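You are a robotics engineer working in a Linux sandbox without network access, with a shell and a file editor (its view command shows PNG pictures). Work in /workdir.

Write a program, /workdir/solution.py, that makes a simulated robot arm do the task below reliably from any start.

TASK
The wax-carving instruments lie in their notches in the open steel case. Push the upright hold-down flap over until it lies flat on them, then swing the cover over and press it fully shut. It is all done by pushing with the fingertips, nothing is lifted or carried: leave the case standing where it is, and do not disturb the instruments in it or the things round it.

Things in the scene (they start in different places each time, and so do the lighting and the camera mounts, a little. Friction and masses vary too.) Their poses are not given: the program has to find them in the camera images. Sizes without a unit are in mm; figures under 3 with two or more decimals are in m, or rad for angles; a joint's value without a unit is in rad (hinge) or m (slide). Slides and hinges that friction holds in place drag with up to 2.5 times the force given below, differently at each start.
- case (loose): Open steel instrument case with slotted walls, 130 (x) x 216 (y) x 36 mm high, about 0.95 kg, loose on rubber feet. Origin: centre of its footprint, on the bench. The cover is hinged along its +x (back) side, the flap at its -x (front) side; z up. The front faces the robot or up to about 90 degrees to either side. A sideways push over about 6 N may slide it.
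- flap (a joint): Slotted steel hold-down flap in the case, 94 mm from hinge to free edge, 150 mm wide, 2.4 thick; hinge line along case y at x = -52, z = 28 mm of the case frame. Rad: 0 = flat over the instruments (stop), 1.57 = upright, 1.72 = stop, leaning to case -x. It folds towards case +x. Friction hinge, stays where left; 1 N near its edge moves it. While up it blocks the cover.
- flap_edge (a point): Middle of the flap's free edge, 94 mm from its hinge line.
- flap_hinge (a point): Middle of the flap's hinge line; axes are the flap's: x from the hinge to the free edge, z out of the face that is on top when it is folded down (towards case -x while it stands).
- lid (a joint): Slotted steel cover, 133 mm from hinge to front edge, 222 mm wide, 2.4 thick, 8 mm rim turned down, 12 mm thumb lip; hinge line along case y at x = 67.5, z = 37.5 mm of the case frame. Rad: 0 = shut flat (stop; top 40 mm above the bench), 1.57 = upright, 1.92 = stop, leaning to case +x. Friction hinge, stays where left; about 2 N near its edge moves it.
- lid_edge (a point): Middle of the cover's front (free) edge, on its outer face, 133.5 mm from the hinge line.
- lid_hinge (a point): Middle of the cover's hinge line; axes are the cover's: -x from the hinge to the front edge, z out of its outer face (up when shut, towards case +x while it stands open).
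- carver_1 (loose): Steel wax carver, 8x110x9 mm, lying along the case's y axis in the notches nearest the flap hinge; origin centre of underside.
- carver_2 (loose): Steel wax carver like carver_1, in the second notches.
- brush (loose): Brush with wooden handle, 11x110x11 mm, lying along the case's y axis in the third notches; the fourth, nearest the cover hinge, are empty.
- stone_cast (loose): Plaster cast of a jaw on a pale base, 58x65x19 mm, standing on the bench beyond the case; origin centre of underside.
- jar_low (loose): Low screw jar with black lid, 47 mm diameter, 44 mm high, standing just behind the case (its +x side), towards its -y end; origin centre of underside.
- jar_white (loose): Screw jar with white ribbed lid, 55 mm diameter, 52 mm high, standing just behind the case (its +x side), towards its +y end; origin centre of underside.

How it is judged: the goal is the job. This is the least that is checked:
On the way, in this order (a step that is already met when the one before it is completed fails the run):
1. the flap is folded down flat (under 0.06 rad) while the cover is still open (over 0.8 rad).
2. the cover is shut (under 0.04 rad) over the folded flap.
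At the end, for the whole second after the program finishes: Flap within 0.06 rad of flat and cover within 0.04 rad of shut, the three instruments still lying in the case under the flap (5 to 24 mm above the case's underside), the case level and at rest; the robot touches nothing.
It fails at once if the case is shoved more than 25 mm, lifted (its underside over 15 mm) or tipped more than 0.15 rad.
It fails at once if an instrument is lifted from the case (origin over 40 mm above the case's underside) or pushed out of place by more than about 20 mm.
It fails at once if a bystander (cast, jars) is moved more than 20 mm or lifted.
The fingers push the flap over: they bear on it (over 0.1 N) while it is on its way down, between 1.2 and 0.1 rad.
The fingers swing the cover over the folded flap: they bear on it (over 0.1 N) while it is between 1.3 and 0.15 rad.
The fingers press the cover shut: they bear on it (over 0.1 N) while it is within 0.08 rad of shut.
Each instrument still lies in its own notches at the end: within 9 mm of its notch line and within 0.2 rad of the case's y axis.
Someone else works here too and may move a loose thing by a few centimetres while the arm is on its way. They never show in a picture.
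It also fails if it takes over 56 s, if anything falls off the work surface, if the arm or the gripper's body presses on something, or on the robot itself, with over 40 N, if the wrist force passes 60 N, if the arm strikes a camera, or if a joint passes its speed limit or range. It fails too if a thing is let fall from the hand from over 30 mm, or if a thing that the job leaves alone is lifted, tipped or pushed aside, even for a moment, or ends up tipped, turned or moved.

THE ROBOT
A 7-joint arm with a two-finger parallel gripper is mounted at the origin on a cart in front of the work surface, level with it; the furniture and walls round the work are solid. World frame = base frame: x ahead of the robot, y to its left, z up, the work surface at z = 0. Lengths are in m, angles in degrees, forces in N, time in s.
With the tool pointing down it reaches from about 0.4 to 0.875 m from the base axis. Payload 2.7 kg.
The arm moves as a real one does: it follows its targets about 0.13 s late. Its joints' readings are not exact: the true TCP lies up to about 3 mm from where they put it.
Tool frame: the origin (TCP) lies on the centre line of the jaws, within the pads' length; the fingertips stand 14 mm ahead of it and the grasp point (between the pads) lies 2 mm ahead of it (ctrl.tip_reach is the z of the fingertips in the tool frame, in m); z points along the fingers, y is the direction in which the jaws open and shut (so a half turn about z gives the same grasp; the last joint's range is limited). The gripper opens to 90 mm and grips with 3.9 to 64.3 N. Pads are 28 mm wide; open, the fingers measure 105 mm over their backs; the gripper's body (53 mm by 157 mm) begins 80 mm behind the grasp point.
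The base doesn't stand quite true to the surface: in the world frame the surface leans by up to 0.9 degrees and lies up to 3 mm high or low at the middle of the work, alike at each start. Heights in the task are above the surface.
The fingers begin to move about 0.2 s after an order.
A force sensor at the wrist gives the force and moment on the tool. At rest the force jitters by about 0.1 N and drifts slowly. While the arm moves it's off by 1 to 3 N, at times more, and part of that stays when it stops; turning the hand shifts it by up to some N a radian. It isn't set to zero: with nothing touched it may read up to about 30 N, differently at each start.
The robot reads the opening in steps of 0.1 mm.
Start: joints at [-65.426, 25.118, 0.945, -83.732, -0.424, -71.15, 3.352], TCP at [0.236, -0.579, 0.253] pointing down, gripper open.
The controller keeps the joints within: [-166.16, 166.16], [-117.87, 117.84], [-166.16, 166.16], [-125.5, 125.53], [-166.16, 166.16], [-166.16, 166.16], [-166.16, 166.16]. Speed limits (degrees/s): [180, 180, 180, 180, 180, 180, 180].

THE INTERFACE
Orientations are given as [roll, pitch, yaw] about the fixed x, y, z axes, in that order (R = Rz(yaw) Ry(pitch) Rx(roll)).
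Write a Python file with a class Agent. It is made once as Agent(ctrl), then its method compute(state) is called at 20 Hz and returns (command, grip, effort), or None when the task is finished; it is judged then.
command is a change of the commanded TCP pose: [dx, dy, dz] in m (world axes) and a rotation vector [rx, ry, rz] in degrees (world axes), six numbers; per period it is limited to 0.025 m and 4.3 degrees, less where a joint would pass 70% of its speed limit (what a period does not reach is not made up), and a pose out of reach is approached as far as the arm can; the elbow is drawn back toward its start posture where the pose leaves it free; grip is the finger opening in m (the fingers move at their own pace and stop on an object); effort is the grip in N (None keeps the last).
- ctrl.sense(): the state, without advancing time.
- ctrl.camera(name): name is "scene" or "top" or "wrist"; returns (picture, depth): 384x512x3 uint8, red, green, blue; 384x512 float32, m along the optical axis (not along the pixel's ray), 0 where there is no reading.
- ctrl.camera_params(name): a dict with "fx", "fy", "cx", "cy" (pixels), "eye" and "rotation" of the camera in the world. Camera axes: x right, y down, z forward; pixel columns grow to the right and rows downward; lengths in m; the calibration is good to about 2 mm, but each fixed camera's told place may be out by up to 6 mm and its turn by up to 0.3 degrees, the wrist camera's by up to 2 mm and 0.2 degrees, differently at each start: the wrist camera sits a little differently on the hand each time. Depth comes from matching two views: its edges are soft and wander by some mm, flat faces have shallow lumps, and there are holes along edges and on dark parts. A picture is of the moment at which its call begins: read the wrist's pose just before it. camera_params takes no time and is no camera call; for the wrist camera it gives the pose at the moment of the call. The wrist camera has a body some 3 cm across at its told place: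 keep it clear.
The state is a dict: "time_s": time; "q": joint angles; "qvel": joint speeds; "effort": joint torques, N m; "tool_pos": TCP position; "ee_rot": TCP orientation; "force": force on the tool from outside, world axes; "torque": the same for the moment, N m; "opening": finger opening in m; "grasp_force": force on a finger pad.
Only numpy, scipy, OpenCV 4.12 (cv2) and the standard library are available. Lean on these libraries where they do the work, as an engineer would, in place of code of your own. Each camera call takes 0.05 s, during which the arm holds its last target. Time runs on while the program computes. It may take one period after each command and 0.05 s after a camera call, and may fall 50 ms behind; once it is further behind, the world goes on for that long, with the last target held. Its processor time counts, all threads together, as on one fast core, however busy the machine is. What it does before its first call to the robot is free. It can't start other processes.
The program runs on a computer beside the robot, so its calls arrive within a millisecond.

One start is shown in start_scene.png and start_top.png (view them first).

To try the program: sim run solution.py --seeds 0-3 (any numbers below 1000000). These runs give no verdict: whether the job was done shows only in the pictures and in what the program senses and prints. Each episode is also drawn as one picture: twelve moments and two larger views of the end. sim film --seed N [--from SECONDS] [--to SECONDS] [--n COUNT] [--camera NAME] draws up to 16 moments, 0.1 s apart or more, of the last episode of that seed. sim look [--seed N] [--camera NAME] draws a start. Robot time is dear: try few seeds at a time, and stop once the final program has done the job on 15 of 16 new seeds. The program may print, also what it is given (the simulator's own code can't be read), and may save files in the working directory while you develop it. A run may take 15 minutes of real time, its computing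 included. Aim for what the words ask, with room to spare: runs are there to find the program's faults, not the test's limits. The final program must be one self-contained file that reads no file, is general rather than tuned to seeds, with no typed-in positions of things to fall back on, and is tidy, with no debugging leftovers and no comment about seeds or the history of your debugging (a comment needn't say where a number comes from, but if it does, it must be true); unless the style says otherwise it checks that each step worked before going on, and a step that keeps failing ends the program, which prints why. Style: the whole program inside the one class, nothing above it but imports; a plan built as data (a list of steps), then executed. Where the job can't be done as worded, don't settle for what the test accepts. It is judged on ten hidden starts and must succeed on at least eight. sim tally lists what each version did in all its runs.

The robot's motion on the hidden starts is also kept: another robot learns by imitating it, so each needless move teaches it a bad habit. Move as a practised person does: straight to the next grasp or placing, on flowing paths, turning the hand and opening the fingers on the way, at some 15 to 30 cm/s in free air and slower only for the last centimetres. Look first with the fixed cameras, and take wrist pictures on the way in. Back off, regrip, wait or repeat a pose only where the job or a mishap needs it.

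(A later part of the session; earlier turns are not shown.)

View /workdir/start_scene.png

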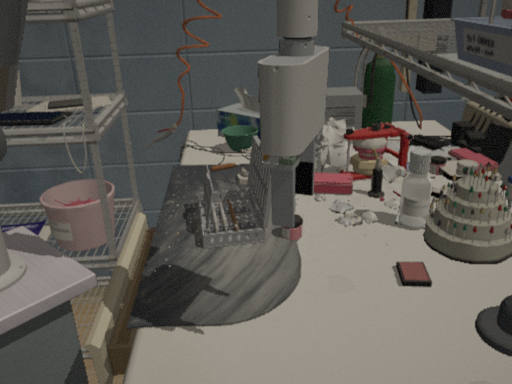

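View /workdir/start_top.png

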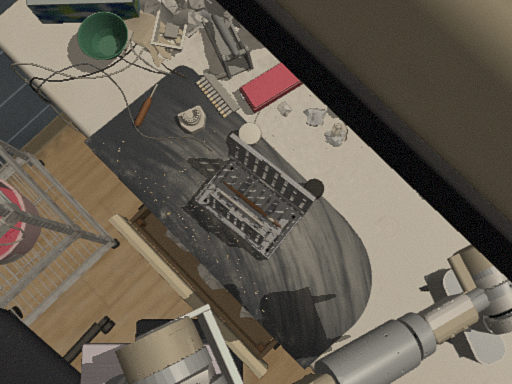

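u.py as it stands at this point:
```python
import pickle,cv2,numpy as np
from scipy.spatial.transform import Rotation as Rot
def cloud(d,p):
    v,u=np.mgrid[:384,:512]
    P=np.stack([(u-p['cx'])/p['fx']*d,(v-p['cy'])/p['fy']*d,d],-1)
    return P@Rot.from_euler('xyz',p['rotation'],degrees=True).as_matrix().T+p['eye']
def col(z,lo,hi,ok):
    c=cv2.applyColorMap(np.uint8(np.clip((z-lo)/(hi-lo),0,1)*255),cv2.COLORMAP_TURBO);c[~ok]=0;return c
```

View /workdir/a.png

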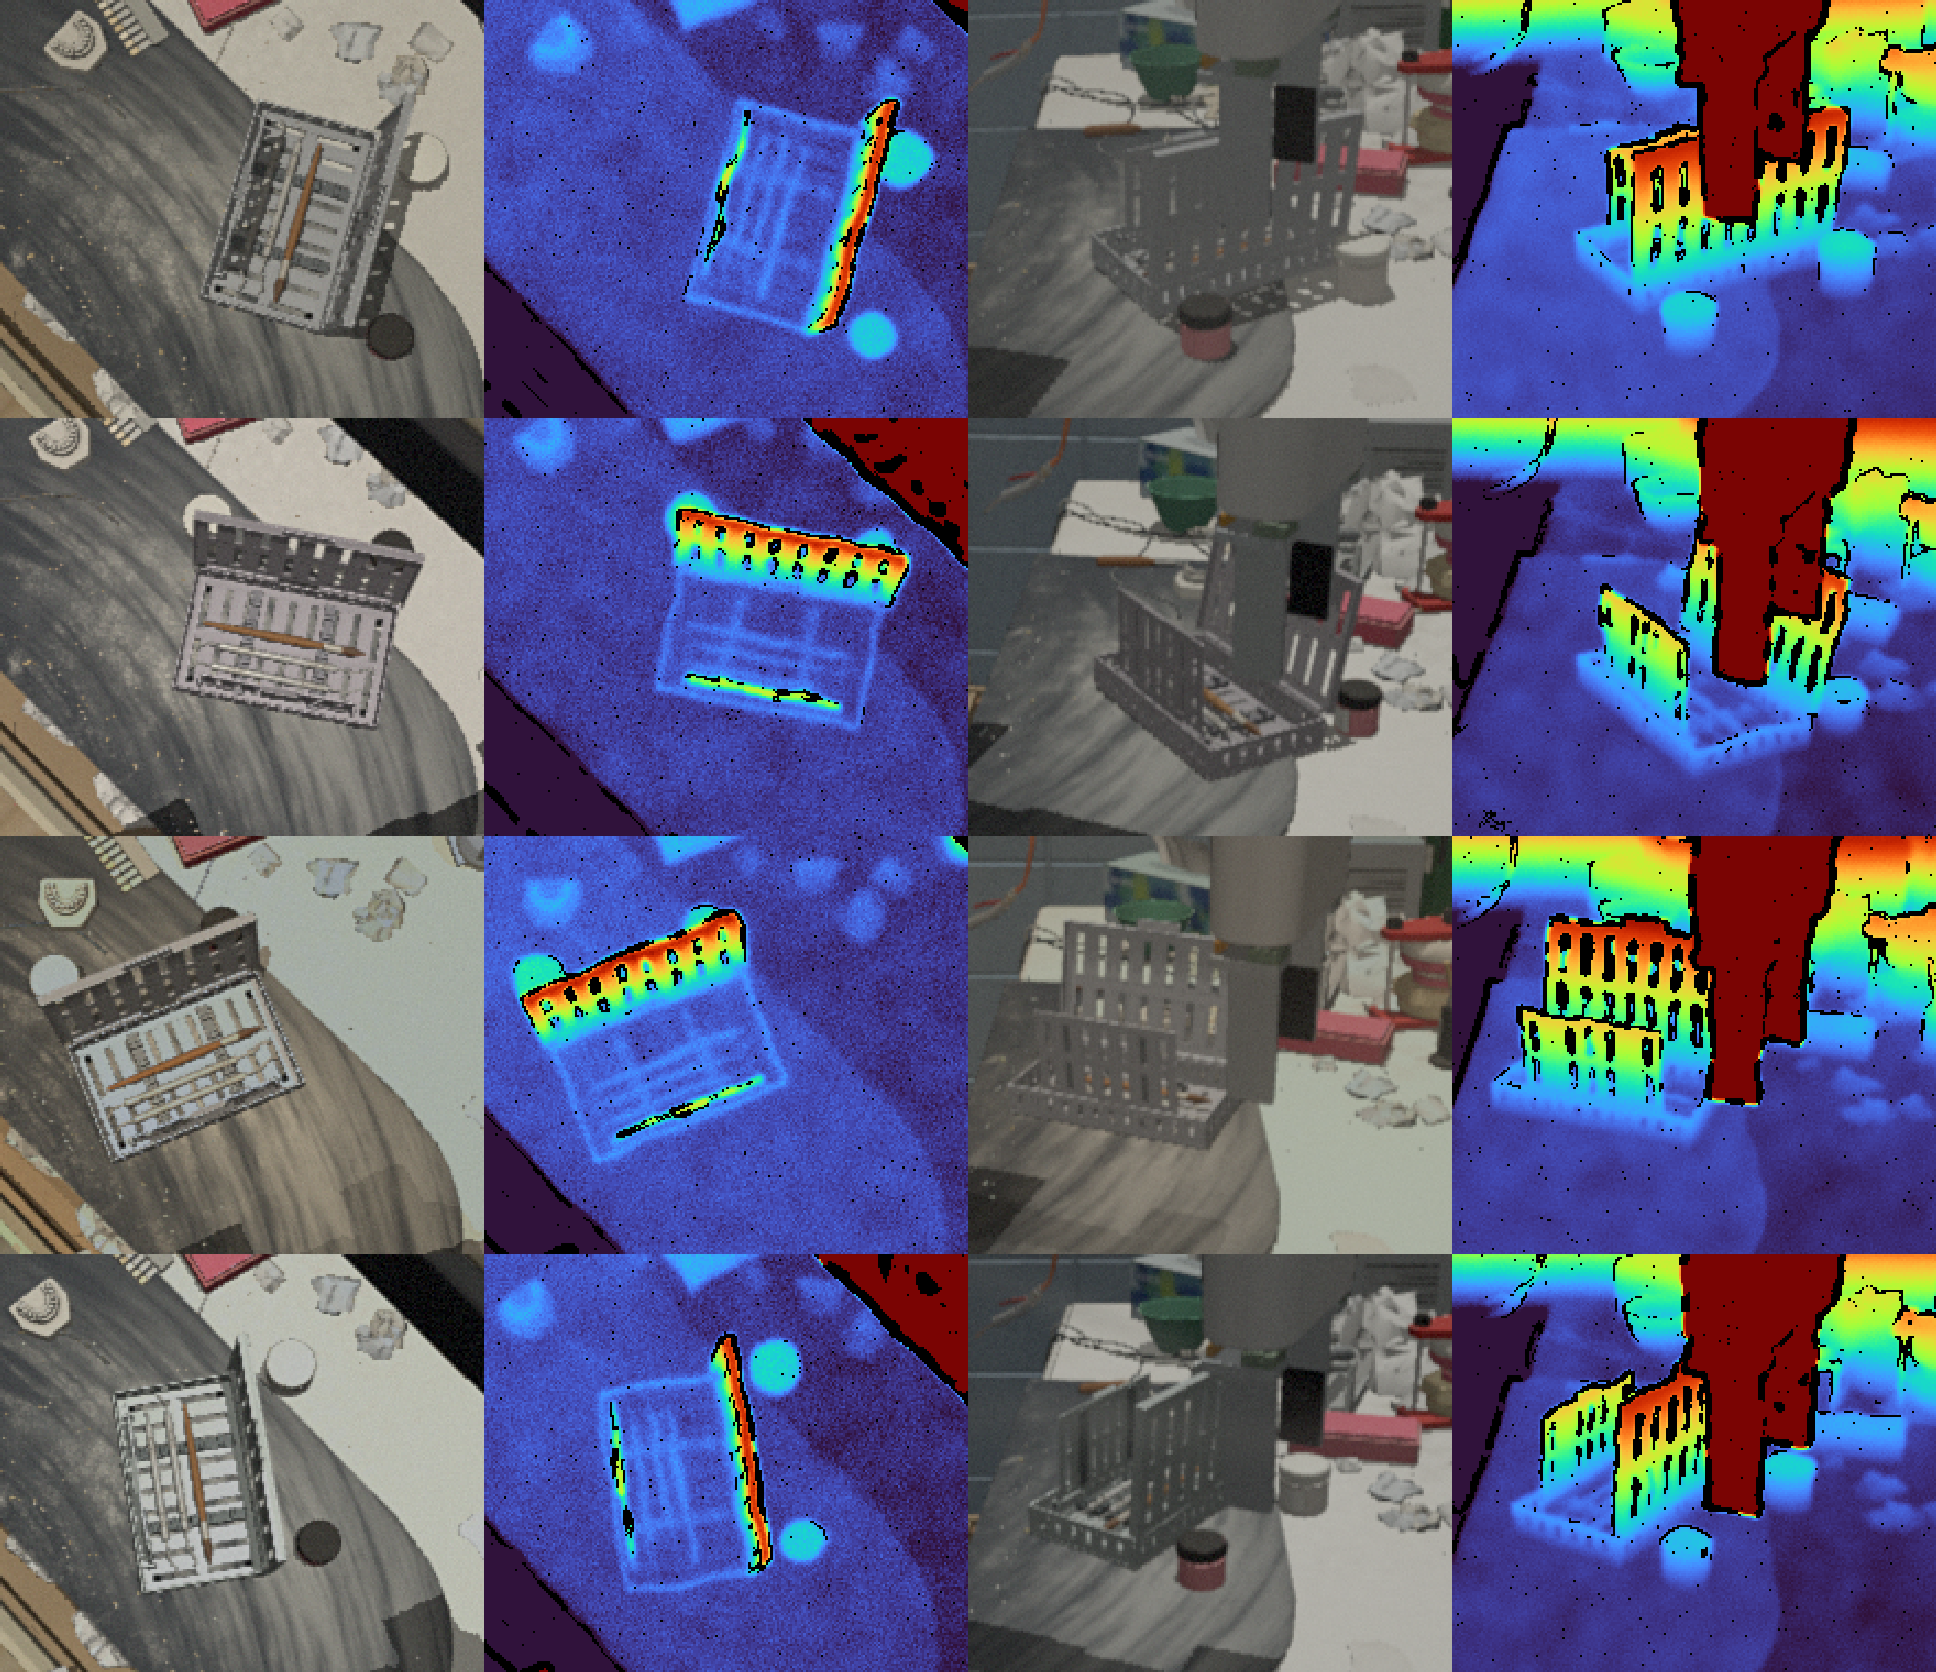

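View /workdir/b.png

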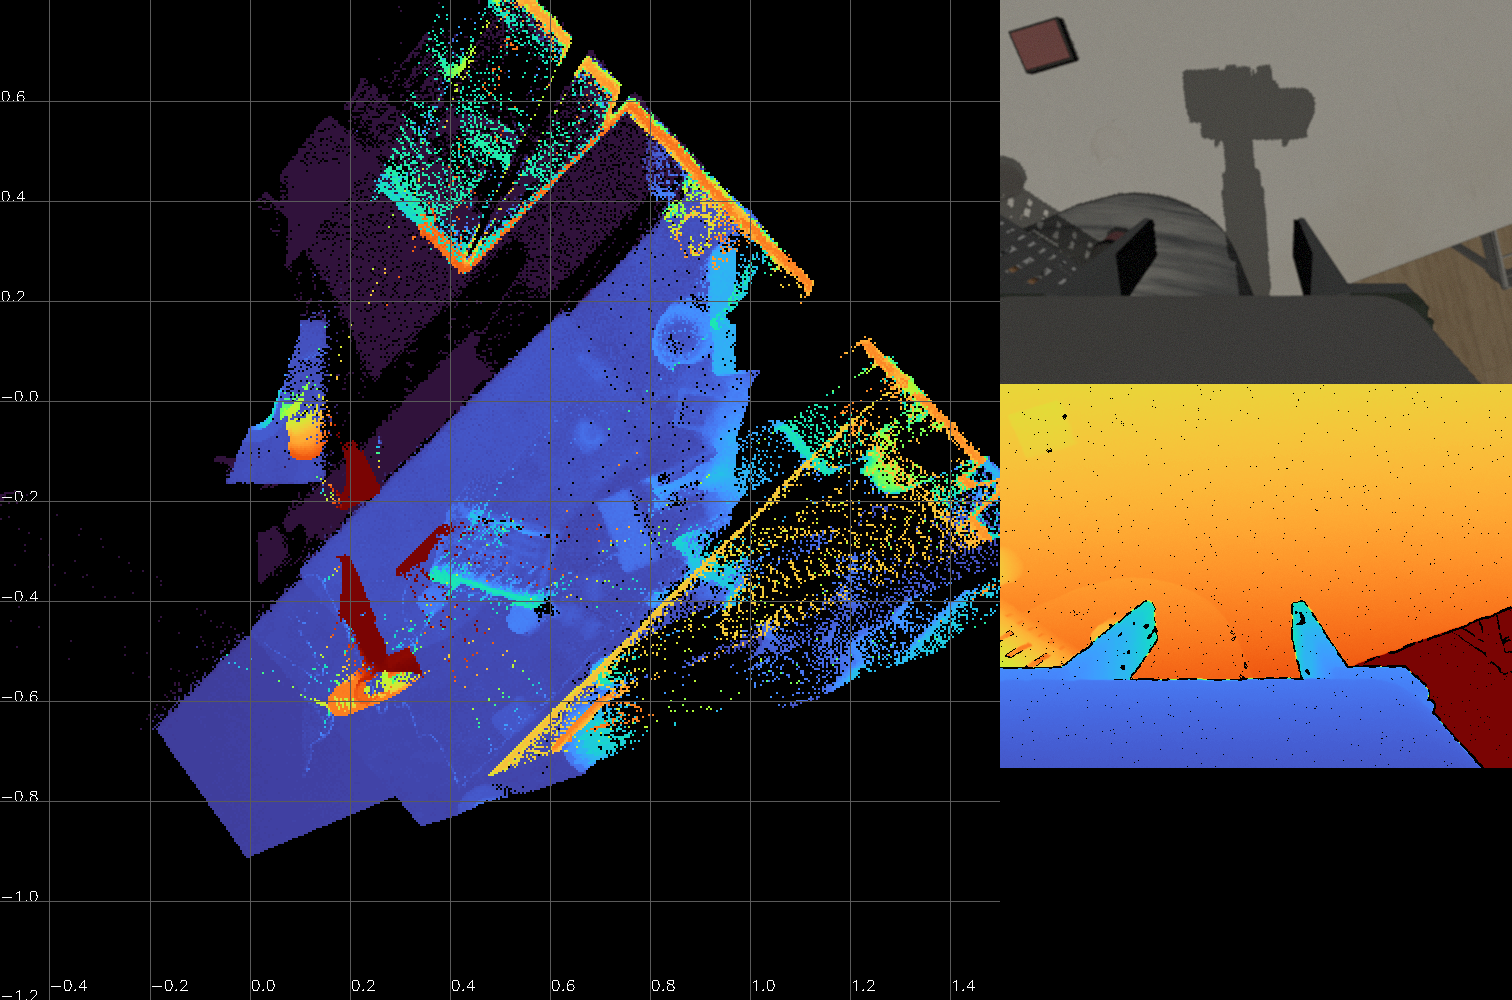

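```bash
cd /workdir; cat > f1.py <<'E'
from u import *
from scipy.optimize import least_squares
from scipy import ndimage as ni
import time
def loc(P,c):
    co,si=np.cos(c[2]),np.sin(c[2]);d=P-[c[0],c[1],0]
    return np.c_[co*d[:,0]+si*d[:,1],-si*d[:,0]+co*d[:,1],d[:,2]]
def plate(Q,hx,hz,sg,a,L,W):
    x=sg*(Q[:,0]-hx);z=Q[:,2]-hz
    r=x*np.cos(a)+z*np.sin(a);n=-x*np.sin(a)+z*np.cos(a)
    return np.sqrt(n**2+(r-np.clip(r,0,L))**2+np.maximum(abs(Q[:,1])-W,0)**2+1e-8)
def res(c,P):
    Q=loc(P,c)
    return np.minimum(plate(Q,-.052,.028,1,c[3],.094,.075),plate(Q,.0675,.0375,-1,c[4],.14,.111))
rows=[]
for i in range(16):
    o=pickle.load(open(f'd/start{i}.pkl','rb'))
    im,d,p=o['top'];P=cloud(d,p);r=np.hypot(P[...,0],P[...,1])
    m=(d>0)&(P[...,2]>.13)&(P[...,2]<.2)&(r>.3)&(r<.9)
    lab,n=ni.label(ni.binary_dilation(m,iterations=2));best=None
    im2,d2,p2=o['scene'];S=cloud(d2,p2)[d2>0]
    for k in range(1,n+1):
        q=P[m&(lab==k)][:,:2]
        if len(q)<40: continue
        mu=q.mean(0);ax=np.linalg.svd(q-mu,full_matrices=False)[2]
        e=np.diff(np.percentile((q-mu)@ax.T,[2,98],axis=0),axis=0)[0]
        print('   cand',len(q),mu.round(3),e.round(3))
        if not(.17<e[0]<.26):continue
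        A=np.vstack([P[d>0],S]);A=A[(A[:,2]>.06)&(A[:,2]<.19)&(np.hypot(*(A[:,:2]-mu).T)<.2)][::4]
        for sg in(1,-1):
            u=sg*ax[1];c=np.r_[mu-.085*u,np.arctan2(u[1],u[0]),1.6,1.72]
            s=least_squares(res,c,args=(A,),loss='cauchy',f_scale=.004)
            if best is None or s.cost<best.cost:best=s
    c=best.x;print(i,c.round(3),'r %.3f'%np.hypot(*c[:2]),'rel yaw %.0f'%np.degrees(c[2]-np.arctan2(c[1],c[0])))
    T=loc(P[d>0],c);T=T[(abs(T[:,0])<.2)&(abs(T[:,1])<.13)];S=loc(S,c);S=S[(abs(S[:,0])<.2)&(abs(S[:,1])<.13)]
    img=np.zeros((220,400,3),np.uint8)
    for X,cl in((S,(0,200,255)),(T,(255,255,255))):
        X=X[(X[:,2]>-.01)&(X[:,2]<.2)];img[(205-X[:,2]*1000).astype(int),(200+X[:,0]*1000).astype(int)]=cl
    rows.append(img)
cv2.imwrite('a.png',np.vstack([np.hstack(rows[i*4:i*4+4]) for i in range(4)]))
E
python3 f1.py
```

View /workdir/a.png

```text
   cand 438 [ 0.471 -0.376] [0.213 0.011]
   cand 718 [0.433 0.295] [0.122 0.063]
0 [ 0.49  -0.303 -1.843  1.638  1.689] r 0.576 rel yaw -74
   cand 561 [ 0.531 -0.14 ] [0.212 0.015]
   cand 509 [0.423 0.29 ] [0.079 0.042]
1 [ 0.48  -0.206  0.847  1.639  1.713] r 0.522 rel yaw 72
   cand 447 [ 0.47  -0.382] [0.216 0.012]
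   cand 709 [0.43 0.3 ] [0.118 0.063]
2 [ 0.467 -0.294 -1.64   1.643  1.74 ] r 0.552 rel yaw -62
   cand 551 [ 0.541 -0.329] [0.21  0.016]
   cand 696 [0.426 0.294] [0.125 0.066]
3 [ 0.46  -0.303 -0.216  1.663  1.722] r 0.550 rel yaw 21
   cand 434 [ 0.491 -0.359] [0.213 0.011]
   cand 501 [0.425 0.286] [0.072 0.043]
4 [ 0.504 -0.272 -1.667  1.613  1.756] r 0.573 rel yaw -67
   cand 425 [ 0.539 -0.312] [0.213 0.011]
   cand 577 [0.432 0.296] [0.118 0.056]
5 [ 0.5   -0.238 -1.084  1.596  1.713] r 0.554 rel yaw -37
   cand 545 [ 0.545 -0.355] [0.213 0.016]
   cand 643 [0.427 0.291] [0.11  0.058]
6 [ 0.487 -0.292 -0.823  1.549  1.718] r 0.568 rel yaw -16
   cand 488 [ 0.516 -0.306] [0.212 0.011]
   cand 240 [0.425 0.278] [0.046 0.022]
7 [ 0.486 -0.226 -1.233  1.523  1.723] r 0.536 rel yaw -46
   cand 651 [ 0.549 -0.185] [0.214 0.017]
   cand 582 [0.427 0.287] [0.095 0.048]
8 [ 0.474 -0.209  0.367  1.684  1.684] r 0.518 rel yaw 45
   cand 899 [0.445 0.308] [0.167 0.076]
   cand 527 [ 0.585 -0.263] [0.212 0.016]
9 [ 0.51  -0.293  0.361  1.601  1.674] r 0.588 rel yaw 51
   cand 504 [ 0.518 -0.394] [0.211 0.013]
   cand 530 [0.429 0.287] [0.081 0.045]
10 [ 0.513 -0.304 -1.469  1.613  1.769] r 0.596 rel yaw -53
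   cand 625 [0.422 0.289] [0.1   0.047]
   cand 378 [ 0.431 -0.342] [0.21 0.01]
11 [ 0.452 -0.272 -1.804  1.419  1.623] r 0.528 rel yaw -72
   cand 376 [ 0.478 -0.289] [0.209 0.01 ]
   cand 622 [0.43  0.296] [0.101 0.054]
12 [ 0.461 -0.216 -1.349  1.488  1.657] r 0.509 rel yaw -52
   cand 454 [ 0.543 -0.297] [0.214 0.011]
   cand 816 [0.429 0.297] [0.12  0.063]
13 [ 0.502 -0.231 -1.139  1.639  1.651] r 0.552 rel yaw -41
   cand 515 [ 0.561 -0.241] [0.213 0.015]
   cand 551 [0.428 0.295] [0.096 0.045]
14 [ 0.501 -0.282  0.593  1.493  1.607] r 0.575 rel yaw 63
   cand 667 [0.431 0.294] [0.109 0.059]
   cand 391 [ 0.477 -0.307] [0.212 0.01 ]
15 [ 0.491 -0.235 -1.733  1.6    1.659] r 0.544 rel yaw -74
```

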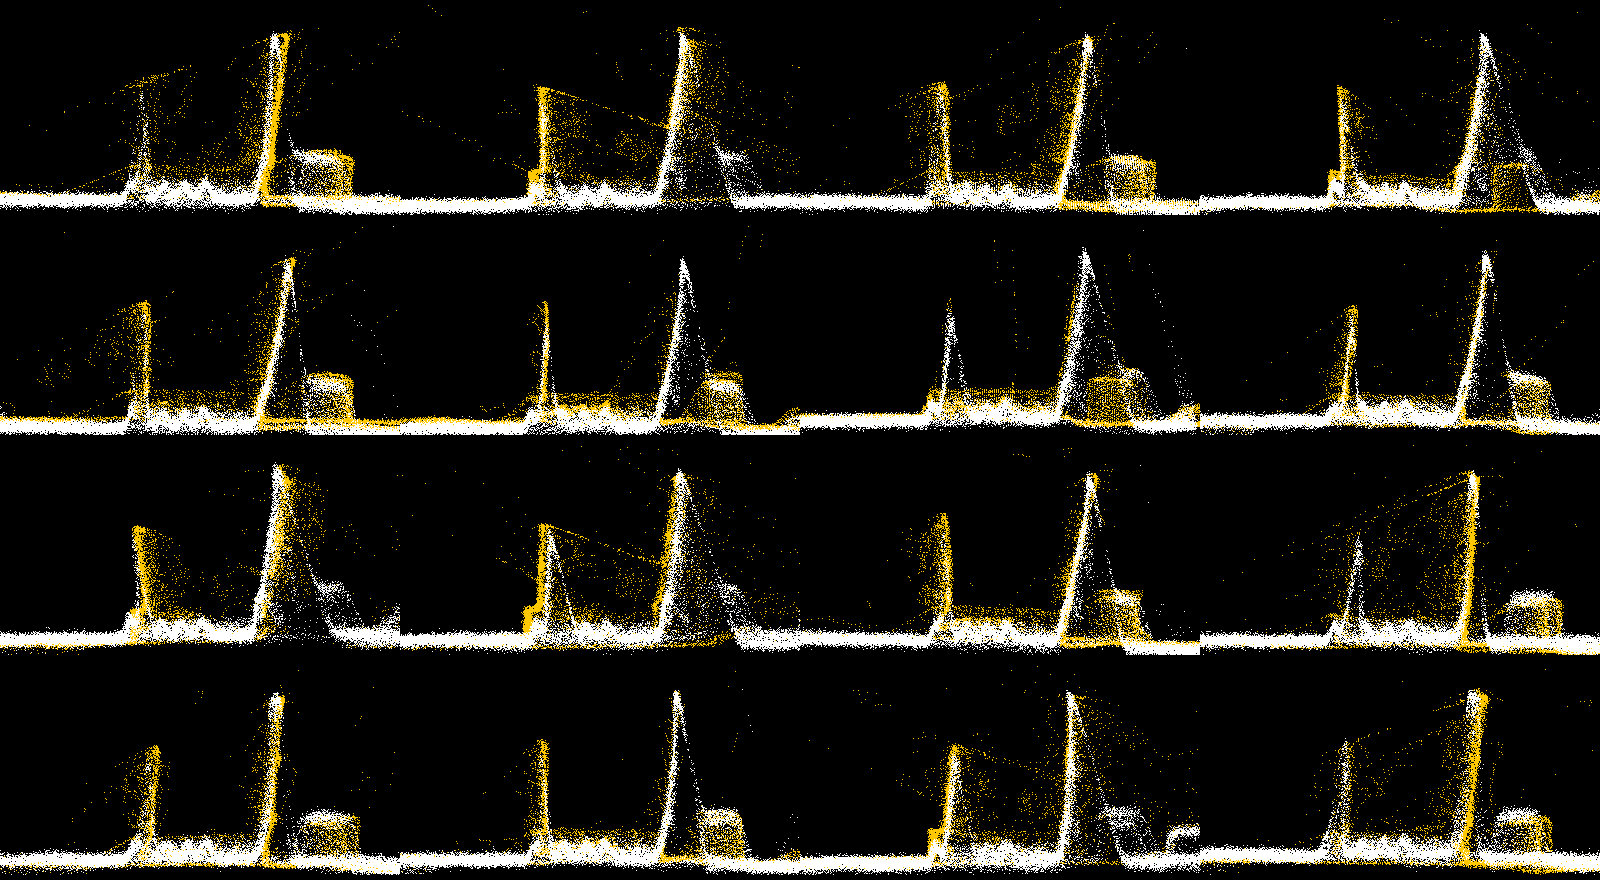

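```bash
cd /workdir; cat > probe.py <<'E'
import numpy as np, pickle, time
from scipy.spatial.transform import Rotation as Rot
C={0:(.461,-.216,-1.349),1:(.46,-.303,-.216)}
class Agent:
    def __init__(s, ctrl):
        s.c=ctrl; s.g=s.run(); s.log=[]; s.pics=[]
    def compute(s, st):
        s.st=st; s.log.append((st,getattr(s,'p',None)))
        return next(s.g,None)
    def run(s):
        e=s.c.camera_params('top')['eye']
        ref=pickle.load(open('d/start12.pkl','rb'))['top'][2]['eye']
        c=C[0] if np.allclose(e,ref) else C[1]
        s.p=s.st['tool_pos'].copy(); R=Rot.from_euler('xyz',s.st['ee_rot'],degrees=True)
        Z=Rot.from_euler('z',c[2]); Rg=Z*Rot.from_euler('y',-15,degrees=True)*Rot.from_euler('x',180,degrees=True)
        for x,z,n in((-.1,.23,50),(-.1,.125,16),(-.1,.22,14),(.02,.22,14),(.13,.22,14),(.13,.16,10)):
            g=Z.apply([x,0,z])+[c[0],c[1],0]; d=g-s.p; rv=(Rg*R.inv()).as_rotvec(degrees=True); R=Rg
            w=np.diff((1-np.cos(np.linspace(0,np.pi,n+1)))/2)
            for i,k in enumerate(w):
                s.p=s.p+d*k
                if n==50 and i in(20,30,40): s.pic()
                yield np.r_[d*k,rv*k],0.,20
            for i in range(6): yield np.zeros(6),0.,20
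            s.pic()
        pickle.dump((c,s.log,s.pics),open('d/probe%d.pkl'%(c==C[1]),'wb'))
    def pic(s):
        p=s.c.camera_params('wrist');st=s.c.sense();s.pics.append((*s.c.camera('wrist'),p,st))
E
sim run probe.py --seeds 12; sim run probe.py --seeds 3; ls pics; cat > v2.py <<'E'
from u import *
for k in(0,1):
    c,log,pics=pickle.load(open(f'd/probe{k}.pkl','rb'));rows=[]
    for im,d,p,st in pics:
        P=cloud(d,p);X=Rot.from_euler('z',-c[2]).apply(P[d>0]-[c[0],c[1],0]);X=X[(abs(X[:,0])<.17)&(abs(X[:,1])<.13)&(X[:,2]>-.01)&(X[:,2]<.24)]
        img=np.zeros((384,512,3),np.uint8);img[(365-X[:,2]*1500).astype(int),(256+X[:,0]*1500).astype(int)]=255
        img[365,::6]=(0,0,255)
        rows.append(np.vstack([im[:,:,::-1],col(P[...,2],-.01,.19,d>0),img]))
        print(st['q'].round(0),st['force'].round(1))
    cv2.imwrite(f'p{k}.png',np.hstack([rows[i] for i in (1,3,4,6,8)]))
E
python3 v2.py
```

View /workdir/p0.png

```text
seed 12: ran (9.45 s)
  peaks (forces smoothed over 0.04 s; joint_speed as a share of its limit): {'wrist_N': 1.51, 'joint_speed': 0.34}
seed 12 drawn, picture: /workdir/pics/film_19_12.png
1 run
seed 3: ran (9.45 s)
  peaks (forces smoothed over 0.04 s; joint_speed as a share of its limit): {'wrist_N': 1.47, 'joint_speed': 0.17}
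seed 3 drawn, picture: /workdir/pics/film_20_3.png
1 run
film_19_12.png
film_20_3.png
[ -53.   14.    0. -101.   -1.  -62.   18.] [ 3.9 21.1 -5.5]
[ -36.    5.    2. -113.   -7.  -55.   44.] [ 4.6 20.6 -4.8]
[ -21.    2.    9. -119.  -15.  -54.   72.] [ 8.5 20.7 -5.4]
[ -10.    4.    9. -118.  -19.  -56.   87.] [ 5.9 20.3 -5.5]
[  -0.   14.   -1. -124.  -23.  -41.   93.] [ 5.5 20.6 -4.9]
[   2.    6.   -3. -117.  -18.  -54.   86.] [ 5.7 20.4 -5.1]
[  -8.   13.   -8. -110.  -15.  -52.   70.] [ 5.6 20.4 -4.7]
[ -19.   20.   -9. -100.  -11.  -51.   57.] [ 5.6 20.2 -4.7]
[ -19.   24.   -8. -104.  -12.  -44.   58.] [ 5.7 20.2 -4.8]
[-62.  17.   3. -97.   1. -63.  -7.] [ 6.7  0.4 -0.2]
[ -56.    8.    5. -108.    4.  -55.  -17.] [ 6.9 -1.5 -0.2]
[ -50.    3.    7. -116.    7.  -50.  -27.] [5.  0.1 0.5]
[ -43.    0.    5. -119.    9.  -47.  -31.] [ 5.9 -0.1 -0.1]
[ -35.   11.   -4. -125.   14.  -32.  -38.] [5.9 0.4 0.2]
[ -33.    3.   -6. -119.   10.  -46.  -32.] [ 6.2  0.1 -0.1]
[ -30.   14.   -2. -106.    8.  -47.  -25.] [5.9 0.2 0.4]
[-29.  24.   0. -91.   5. -51. -19.] [ 6.  -0.1 -0. ]
[-29.  27.   1. -95.   6. -44. -20.] [6.  0.  0.2]
```

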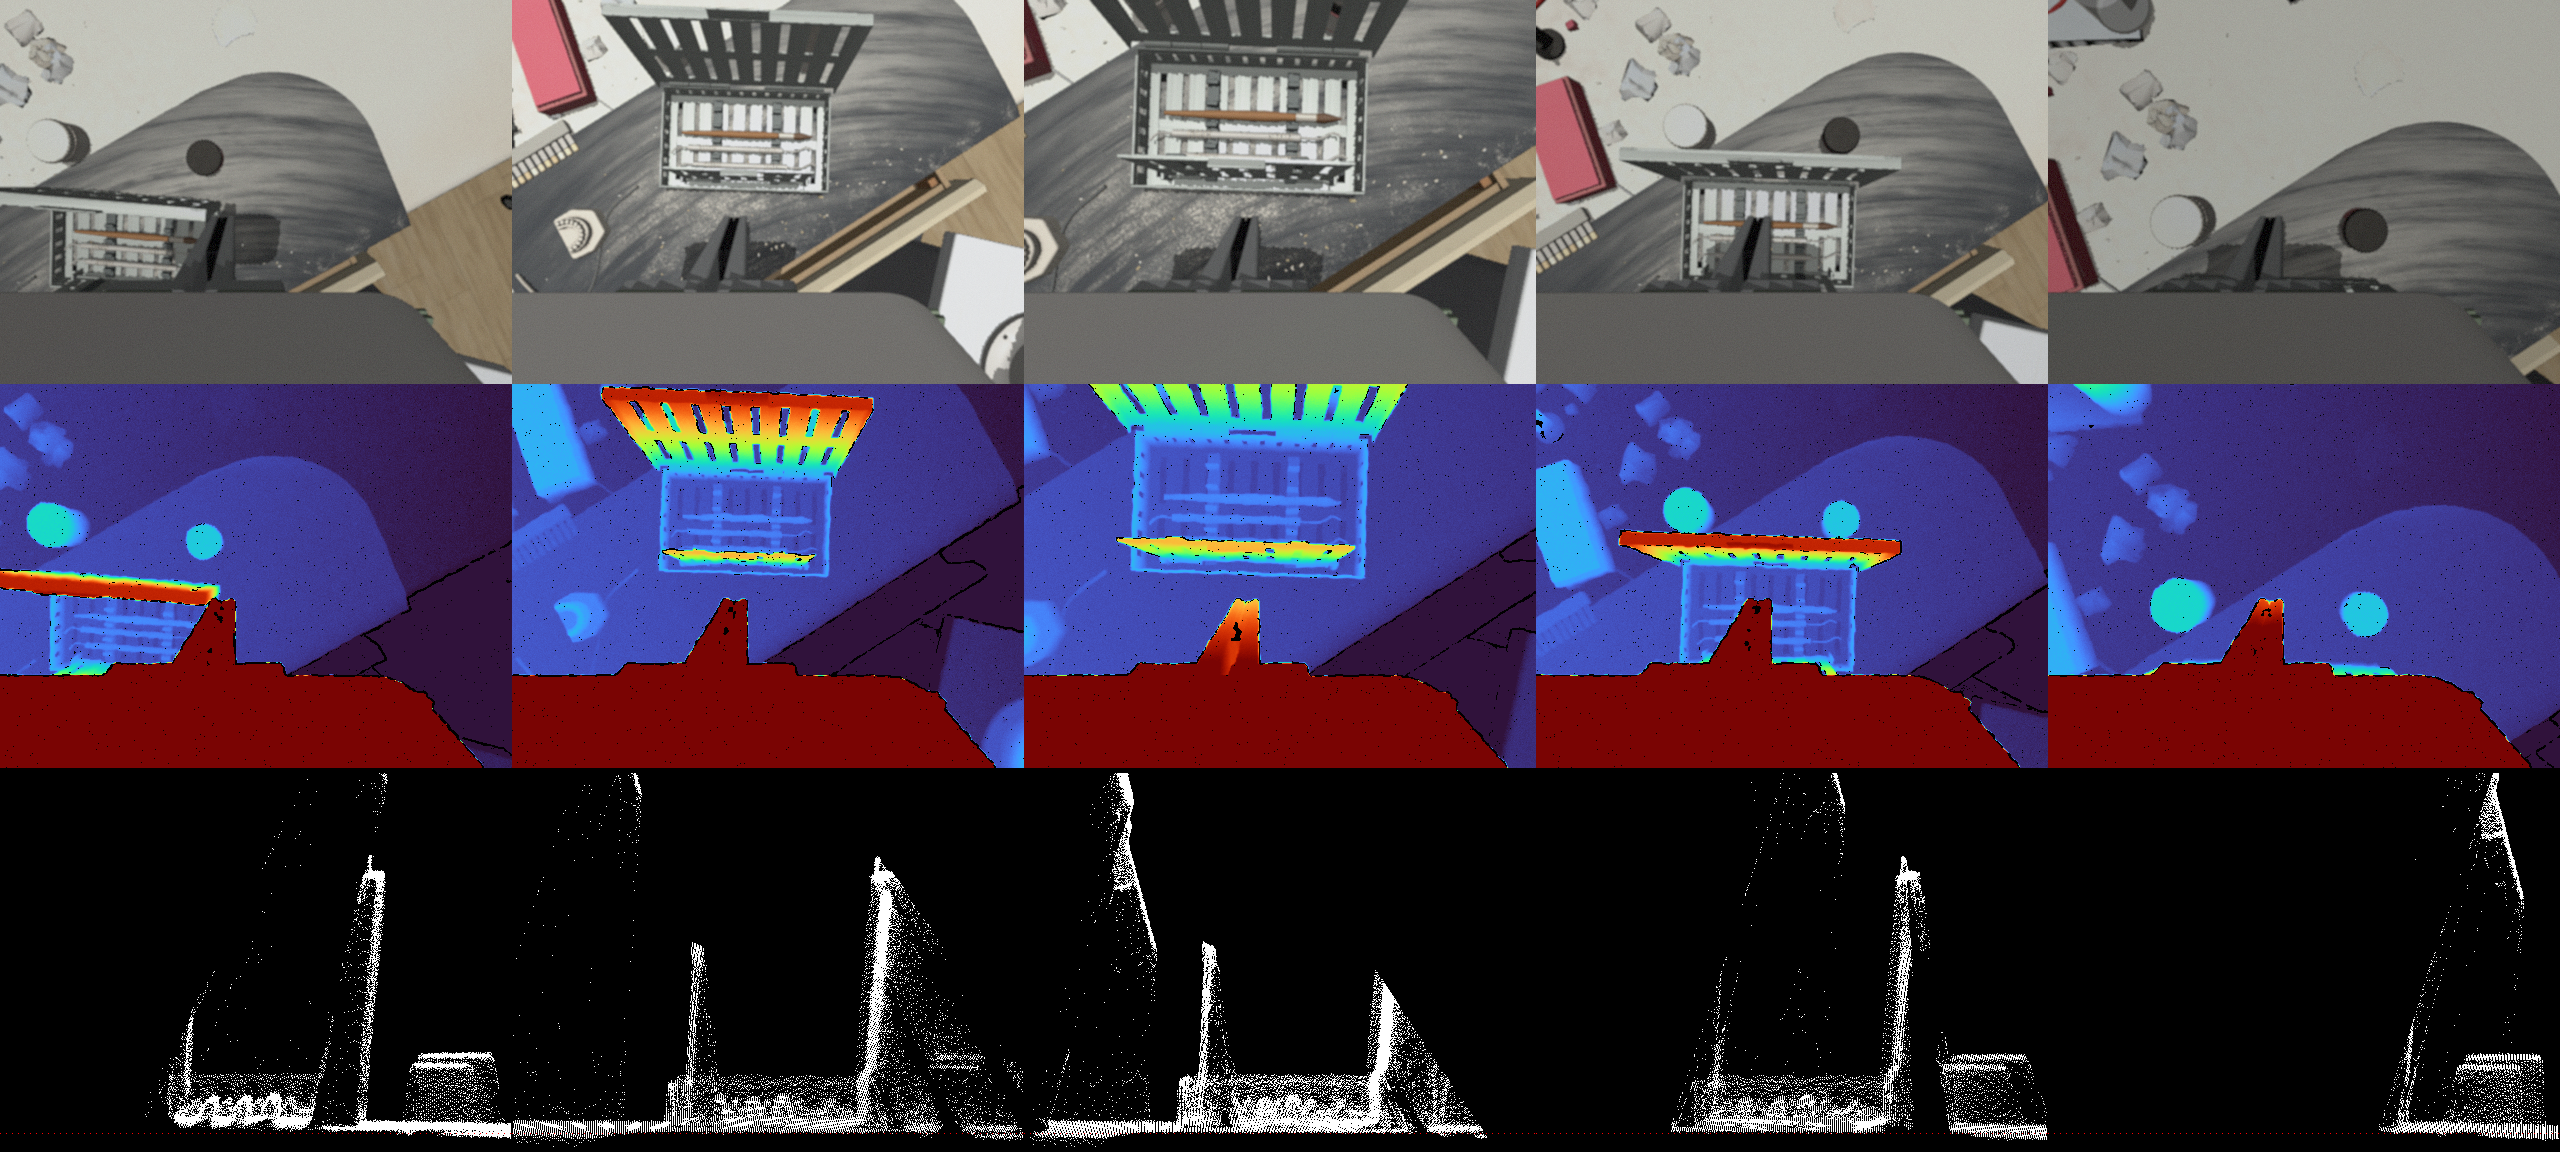

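```bash
cd /workdir; cat > k.py <<'E'
from u import *
from scipy.optimize import least_squares
L=[]
for k in(0,1):
    c,log,pics=pickle.load(open(f'd/probe{k}.pkl','rb'));L+=[s for s,_ in log]
def fk(q,p,sg):
    R=Rot.identity();x=np.zeros(3)
    for i,ax in enumerate('zyzyzyz'):
        R=R*Rot.from_euler(ax,sg[i]*q[i],degrees=True)
        if i==0:x=x+R.apply([p[4],0,p[0]])
        if i==2:x=x+R.apply([p[5],0,p[1]])
        if i==3:x=x+R.apply([p[6],0,p[2]])
        if i==6:x=x+R.apply([0,0,p[3]])
    return x,R
sg=[1,1,1,-1,1,-1,1]
s=least_squares(lambda p:np.concatenate([fk(t['q'],p,sg)[0]-t['tool_pos'] for t in L[::6]]),[.3,.4,.4,.3,0,0,0]);print(s.x,abs(s.fun).max())
print((fk(L[50]['q'],s.x,sg)[1].inv()*Rot.from_euler('xyz',L[50]['ee_rot'],degrees=True)).as_rotvec(degrees=True))
for t,p in log[50:100]: print(round(t['time_s'],2),(p*1000).round(1),((t['tool_pos']-p)*1000).round(1),t['force'].round(1),t['q'][3].round(1))
# fingers
img=np.zeros((800,1200,3),np.uint8)
def draw(P,st,cl):
    X=Rot.from_euler('xyz',st['ee_rot'],degrees=True).inv().apply(P-st['tool_pos']);X=X[(abs(X[:,:2])<.095).all(1)&(X[:,2]>-.23)&(X[:,2]<.03)]
    img[(700+X[:,2]*3000).astype(int),(300+X[:,0]*3000).astype(int)]=cl;img[(700+X[:,2]*3000).astype(int),(900+X[:,1]*3000).astype(int)]=cl
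for i in range(0,1200,30): img[:,i]=40
for i in range(10,800,30): img[i]=40
img[700]=img[:,300]=img[:,900]=(0,0,160)
o=pickle.load(open('d/start1.pkl','rb'));im,d,p=o['scene'];draw(cloud(d,p)[d>0],o['st'],(0,200,255))
im,d,p=o['wrist'];draw(cloud(d,p)[d>0],o['st'],(0,255,0))
im,d,p,st=pics[3];draw(cloud(d,p)[d>0],st,255)
cv2.imwrite('a.png',img)
E
python3 k.py; sim film --seed 3 --from 3 --to 9 --n 4
```

View /workdir/a.png

View /workdir/pics/film_20_3.png

```text
[0.34192524 0.47310906 0.43355894 0.35161161 0.0127809  0.00304869
 0.02596694] 0.038178028550782395
[ 4.99600361e-15 -1.99840144e-14 -1.80000000e+02]
2.65 [ 362.3 -281.6  230. ] [ 1.5 -0.2  1.1] [ 6.4  0.7 -0.5] -119.1
2.7 [ 362.3 -281.6  230. ] [1.5 0.5 1. ] [ 5.9  0.3 -0.5] -119.2
2.75 [ 362.3 -281.6  230. ] [1.3 0.6 1. ] [ 5.8  0.1 -0.3] -119.2
2.8 [ 362.3 -281.6  230. ] [0.9 0.5 1. ] [ 5.9 -0.3 -0.2] -119.2
2.85 [ 362.3 -281.6  230. ] [0.5 0.4 1. ] [ 6.2 -0.1  0.1] -119.2
2.9 [ 362.3 -281.6  230. ] [0.1 0.4 1. ] [ 5.9 -0.1 -0. ] -119.2
2.95 [ 362.3 -281.6  230. ] [-0.3  0.4  1. ] [ 5.9 -0.1 -0.1] -119.2
3.05 [ 362.3 -281.6  229. ] [-0.8  0.5  2. ] [ 6.  -0.1  0. ] -119.2
3.1 [ 362.3 -281.6  226. ] [-0.9  0.5  5. ] [ 5.4  0.1 -0.2] -119.2
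3.15 [ 362.3 -281.6  221.2] [-0.3 -0.  10. ] [5.6 0.3 0.5] -119.2
3.2 [ 362.3 -281.6  214.6] [ 1.  -1.  15.7] [ 6.1 -0.2  1.1] -119.2
3.25 [ 362.3 -281.6  206.7] [ 2.  -1.9 20.5] [ 6.5 -0.7  0.8] -119.4
3.3 [ 362.3 -281.6  197.6] [ 2.2 -2.  23.7] [ 6.5 -0.3  0.7] -119.8
3.35 [ 362.3 -281.6  187.7] [ 1.9 -1.8 25.9] [ 5.7 -0.5 -0.1] -120.3
3.4 [ 362.3 -281.6  177.5] [ 1.8 -1.6 27.5] [ 5.2 -0.3  0.2] -120.9
3.45 [ 362.3 -281.6  167.3] [ 1.7 -1.5 28.3] [4.9 0.5 0.3] -121.6
3.5 [ 362.3 -281.6  157.4] [ 1.7 -1.4 28.2] [ 5.4 -0.5  0.5] -122.2
3.55 [ 362.3 -281.6  148.3] [ 1.7 -1.3 27.1] [5.1 1.7 0.4] -122.8
3.6 [ 362.3 -281.6  140.4] [ 1.6 -1.1 25.1] [5.4 0.2 0.5] -123.4
3.65 [ 362.3 -281.6  133.8] [ 1.5 -0.9 22.3] [ 6.5 -0.4  0.4] -123.8
3.7 [ 362.3 -281.6  129. ] [ 1.4 -0.7 18.6] [ 6.6  0.3 -0.3] -124.2
3.75 [ 362.3 -281.6  126. ] [ 1.1 -0.6 14.3] [ 5.8  0.4 -0.1] -124.4
3.8 [ 362.3 -281.6  125. ] [ 0.8 -0.6  9.6] [ 6.5  1.  -0.7] -124.6
3.85 [ 362.3 -281.6  125. ] [ 0.5 -0.7  5.5] [ 5.5 -0.1 -0.6] -124.7
3.9 [ 362.3 -281.6  125. ] [ 0.3 -0.7  3.1] [ 6.   0.2 -0.2] -124.7
3.95 [ 362.3 -281.6  125. ] [ 0.4 -0.7  2.1] [ 6.2  0.3 -0.1] -124.7
4.0 [ 362.3 -281.6  125. ] [ 0.5 -0.6  1.8] [6.1 0.2 0.2] -124.7
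4.05 [ 362.3 -281.6  125. ] [ 0.7 -0.7  1.8] [6.  0.3 0.3] -124.7
4.1 [ 362.3 -281.6  125. ] [ 0.7 -0.7  1.8] [5.9 0.4 0.2] -124.7
4.2 [ 362.3 -281.6  126.2] [ 0.6 -0.8  0.6] [6.3 0.3 0.3] -124.7
4.25 [ 362.3 -281.6  129.7] [ 0.5 -0.8 -2.9] [6.  0.4 0.2] -124.7
4.3 [ 362.3 -281.6  135.4] [ 0.4 -0.8 -8.5] [6.2 0.2 0.3] -124.7
4.35 [ 362.3 -281.6  142.9] [ -0.8   0.7 -15.9] [ 6.  -1.  -1.1] -124.8
4.4 [ 362.3 -281.6  151.9] [ -2.9   2.8 -22.8] [ 5.8  0.5 -1.1] -124.7
4.45 [ 362.3 -281.6  161.9] [ -3.5   3.3 -27.1] [ 5.   0.3 -0.1] -124.3
4.5 [ 362.3 -281.6  172.5] [ -3.1   3.  -29.6] [ 5.5  0.6 -0.6] -123.8
4.55 [ 362.3 -281.6  183.1] [ -2.6   2.7 -30.7] [5.9 1.3 0.1] -123.2
4.6 [ 362.3 -281.6  193.1] [ -2.2   2.5 -30.5] [5.9 0.8 0.3] -122.6
4.65 [ 362.3 -281.6  202.1] [ -1.9   2.3 -29.1] [6.1 0.4 0.6] -121.9
4.7 [ 362.3 -281.6  209.6] [ -1.5   2.1 -26.5] [6.5 0.5 1.3] -121.2
4.75 [ 362.3 -281.6  215.3] [ -1.3   1.9 -22.7] [6.3 0.4 0.3] -120.5
4.8 [ 362.3 -281.6  218.8] [ -1.    1.7 -17.9] [ 5.9  0.4 -0.9] -119.9
4.85 [ 362.3 -281.6  220. ] [ -0.8   1.6 -12.5] [ 5.8  1.1 -0.6] -119.4
4.9 [ 362.3 -281.6  220. ] [-0.7  1.3 -7.7] [5.4 0.8 0.2] -119.0
4.95 [ 362.3 -281.6  220. ] [-0.6  1.  -4.5] [5.1 0.2 0.3] -118.8
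5.0 [ 362.3 -281.6  220. ] [-0.5  0.8 -2.7] [ 5.8 -0.  -0.1] -118.7
5.05 [ 362.3 -281.6  220. ] [-0.5  0.6 -1.9] [ 6.1 -0.1 -0.2] -118.6
5.1 [ 362.3 -281.6  220. ] [-0.5  0.5 -1.5] [ 6.1 -0.2 -0.1] -118.5
5.15 [ 362.3 -281.6  220. ] [-0.5  0.4 -1.1] [ 6.2  0.1 -0.1] -118.5
5.25 [ 363.8 -281.9  220. ] [-1.8  0.4 -0.5] [ 6.1  0.  -0.2] -118.5
picture: /workdir/pics/part_0_3.png
```

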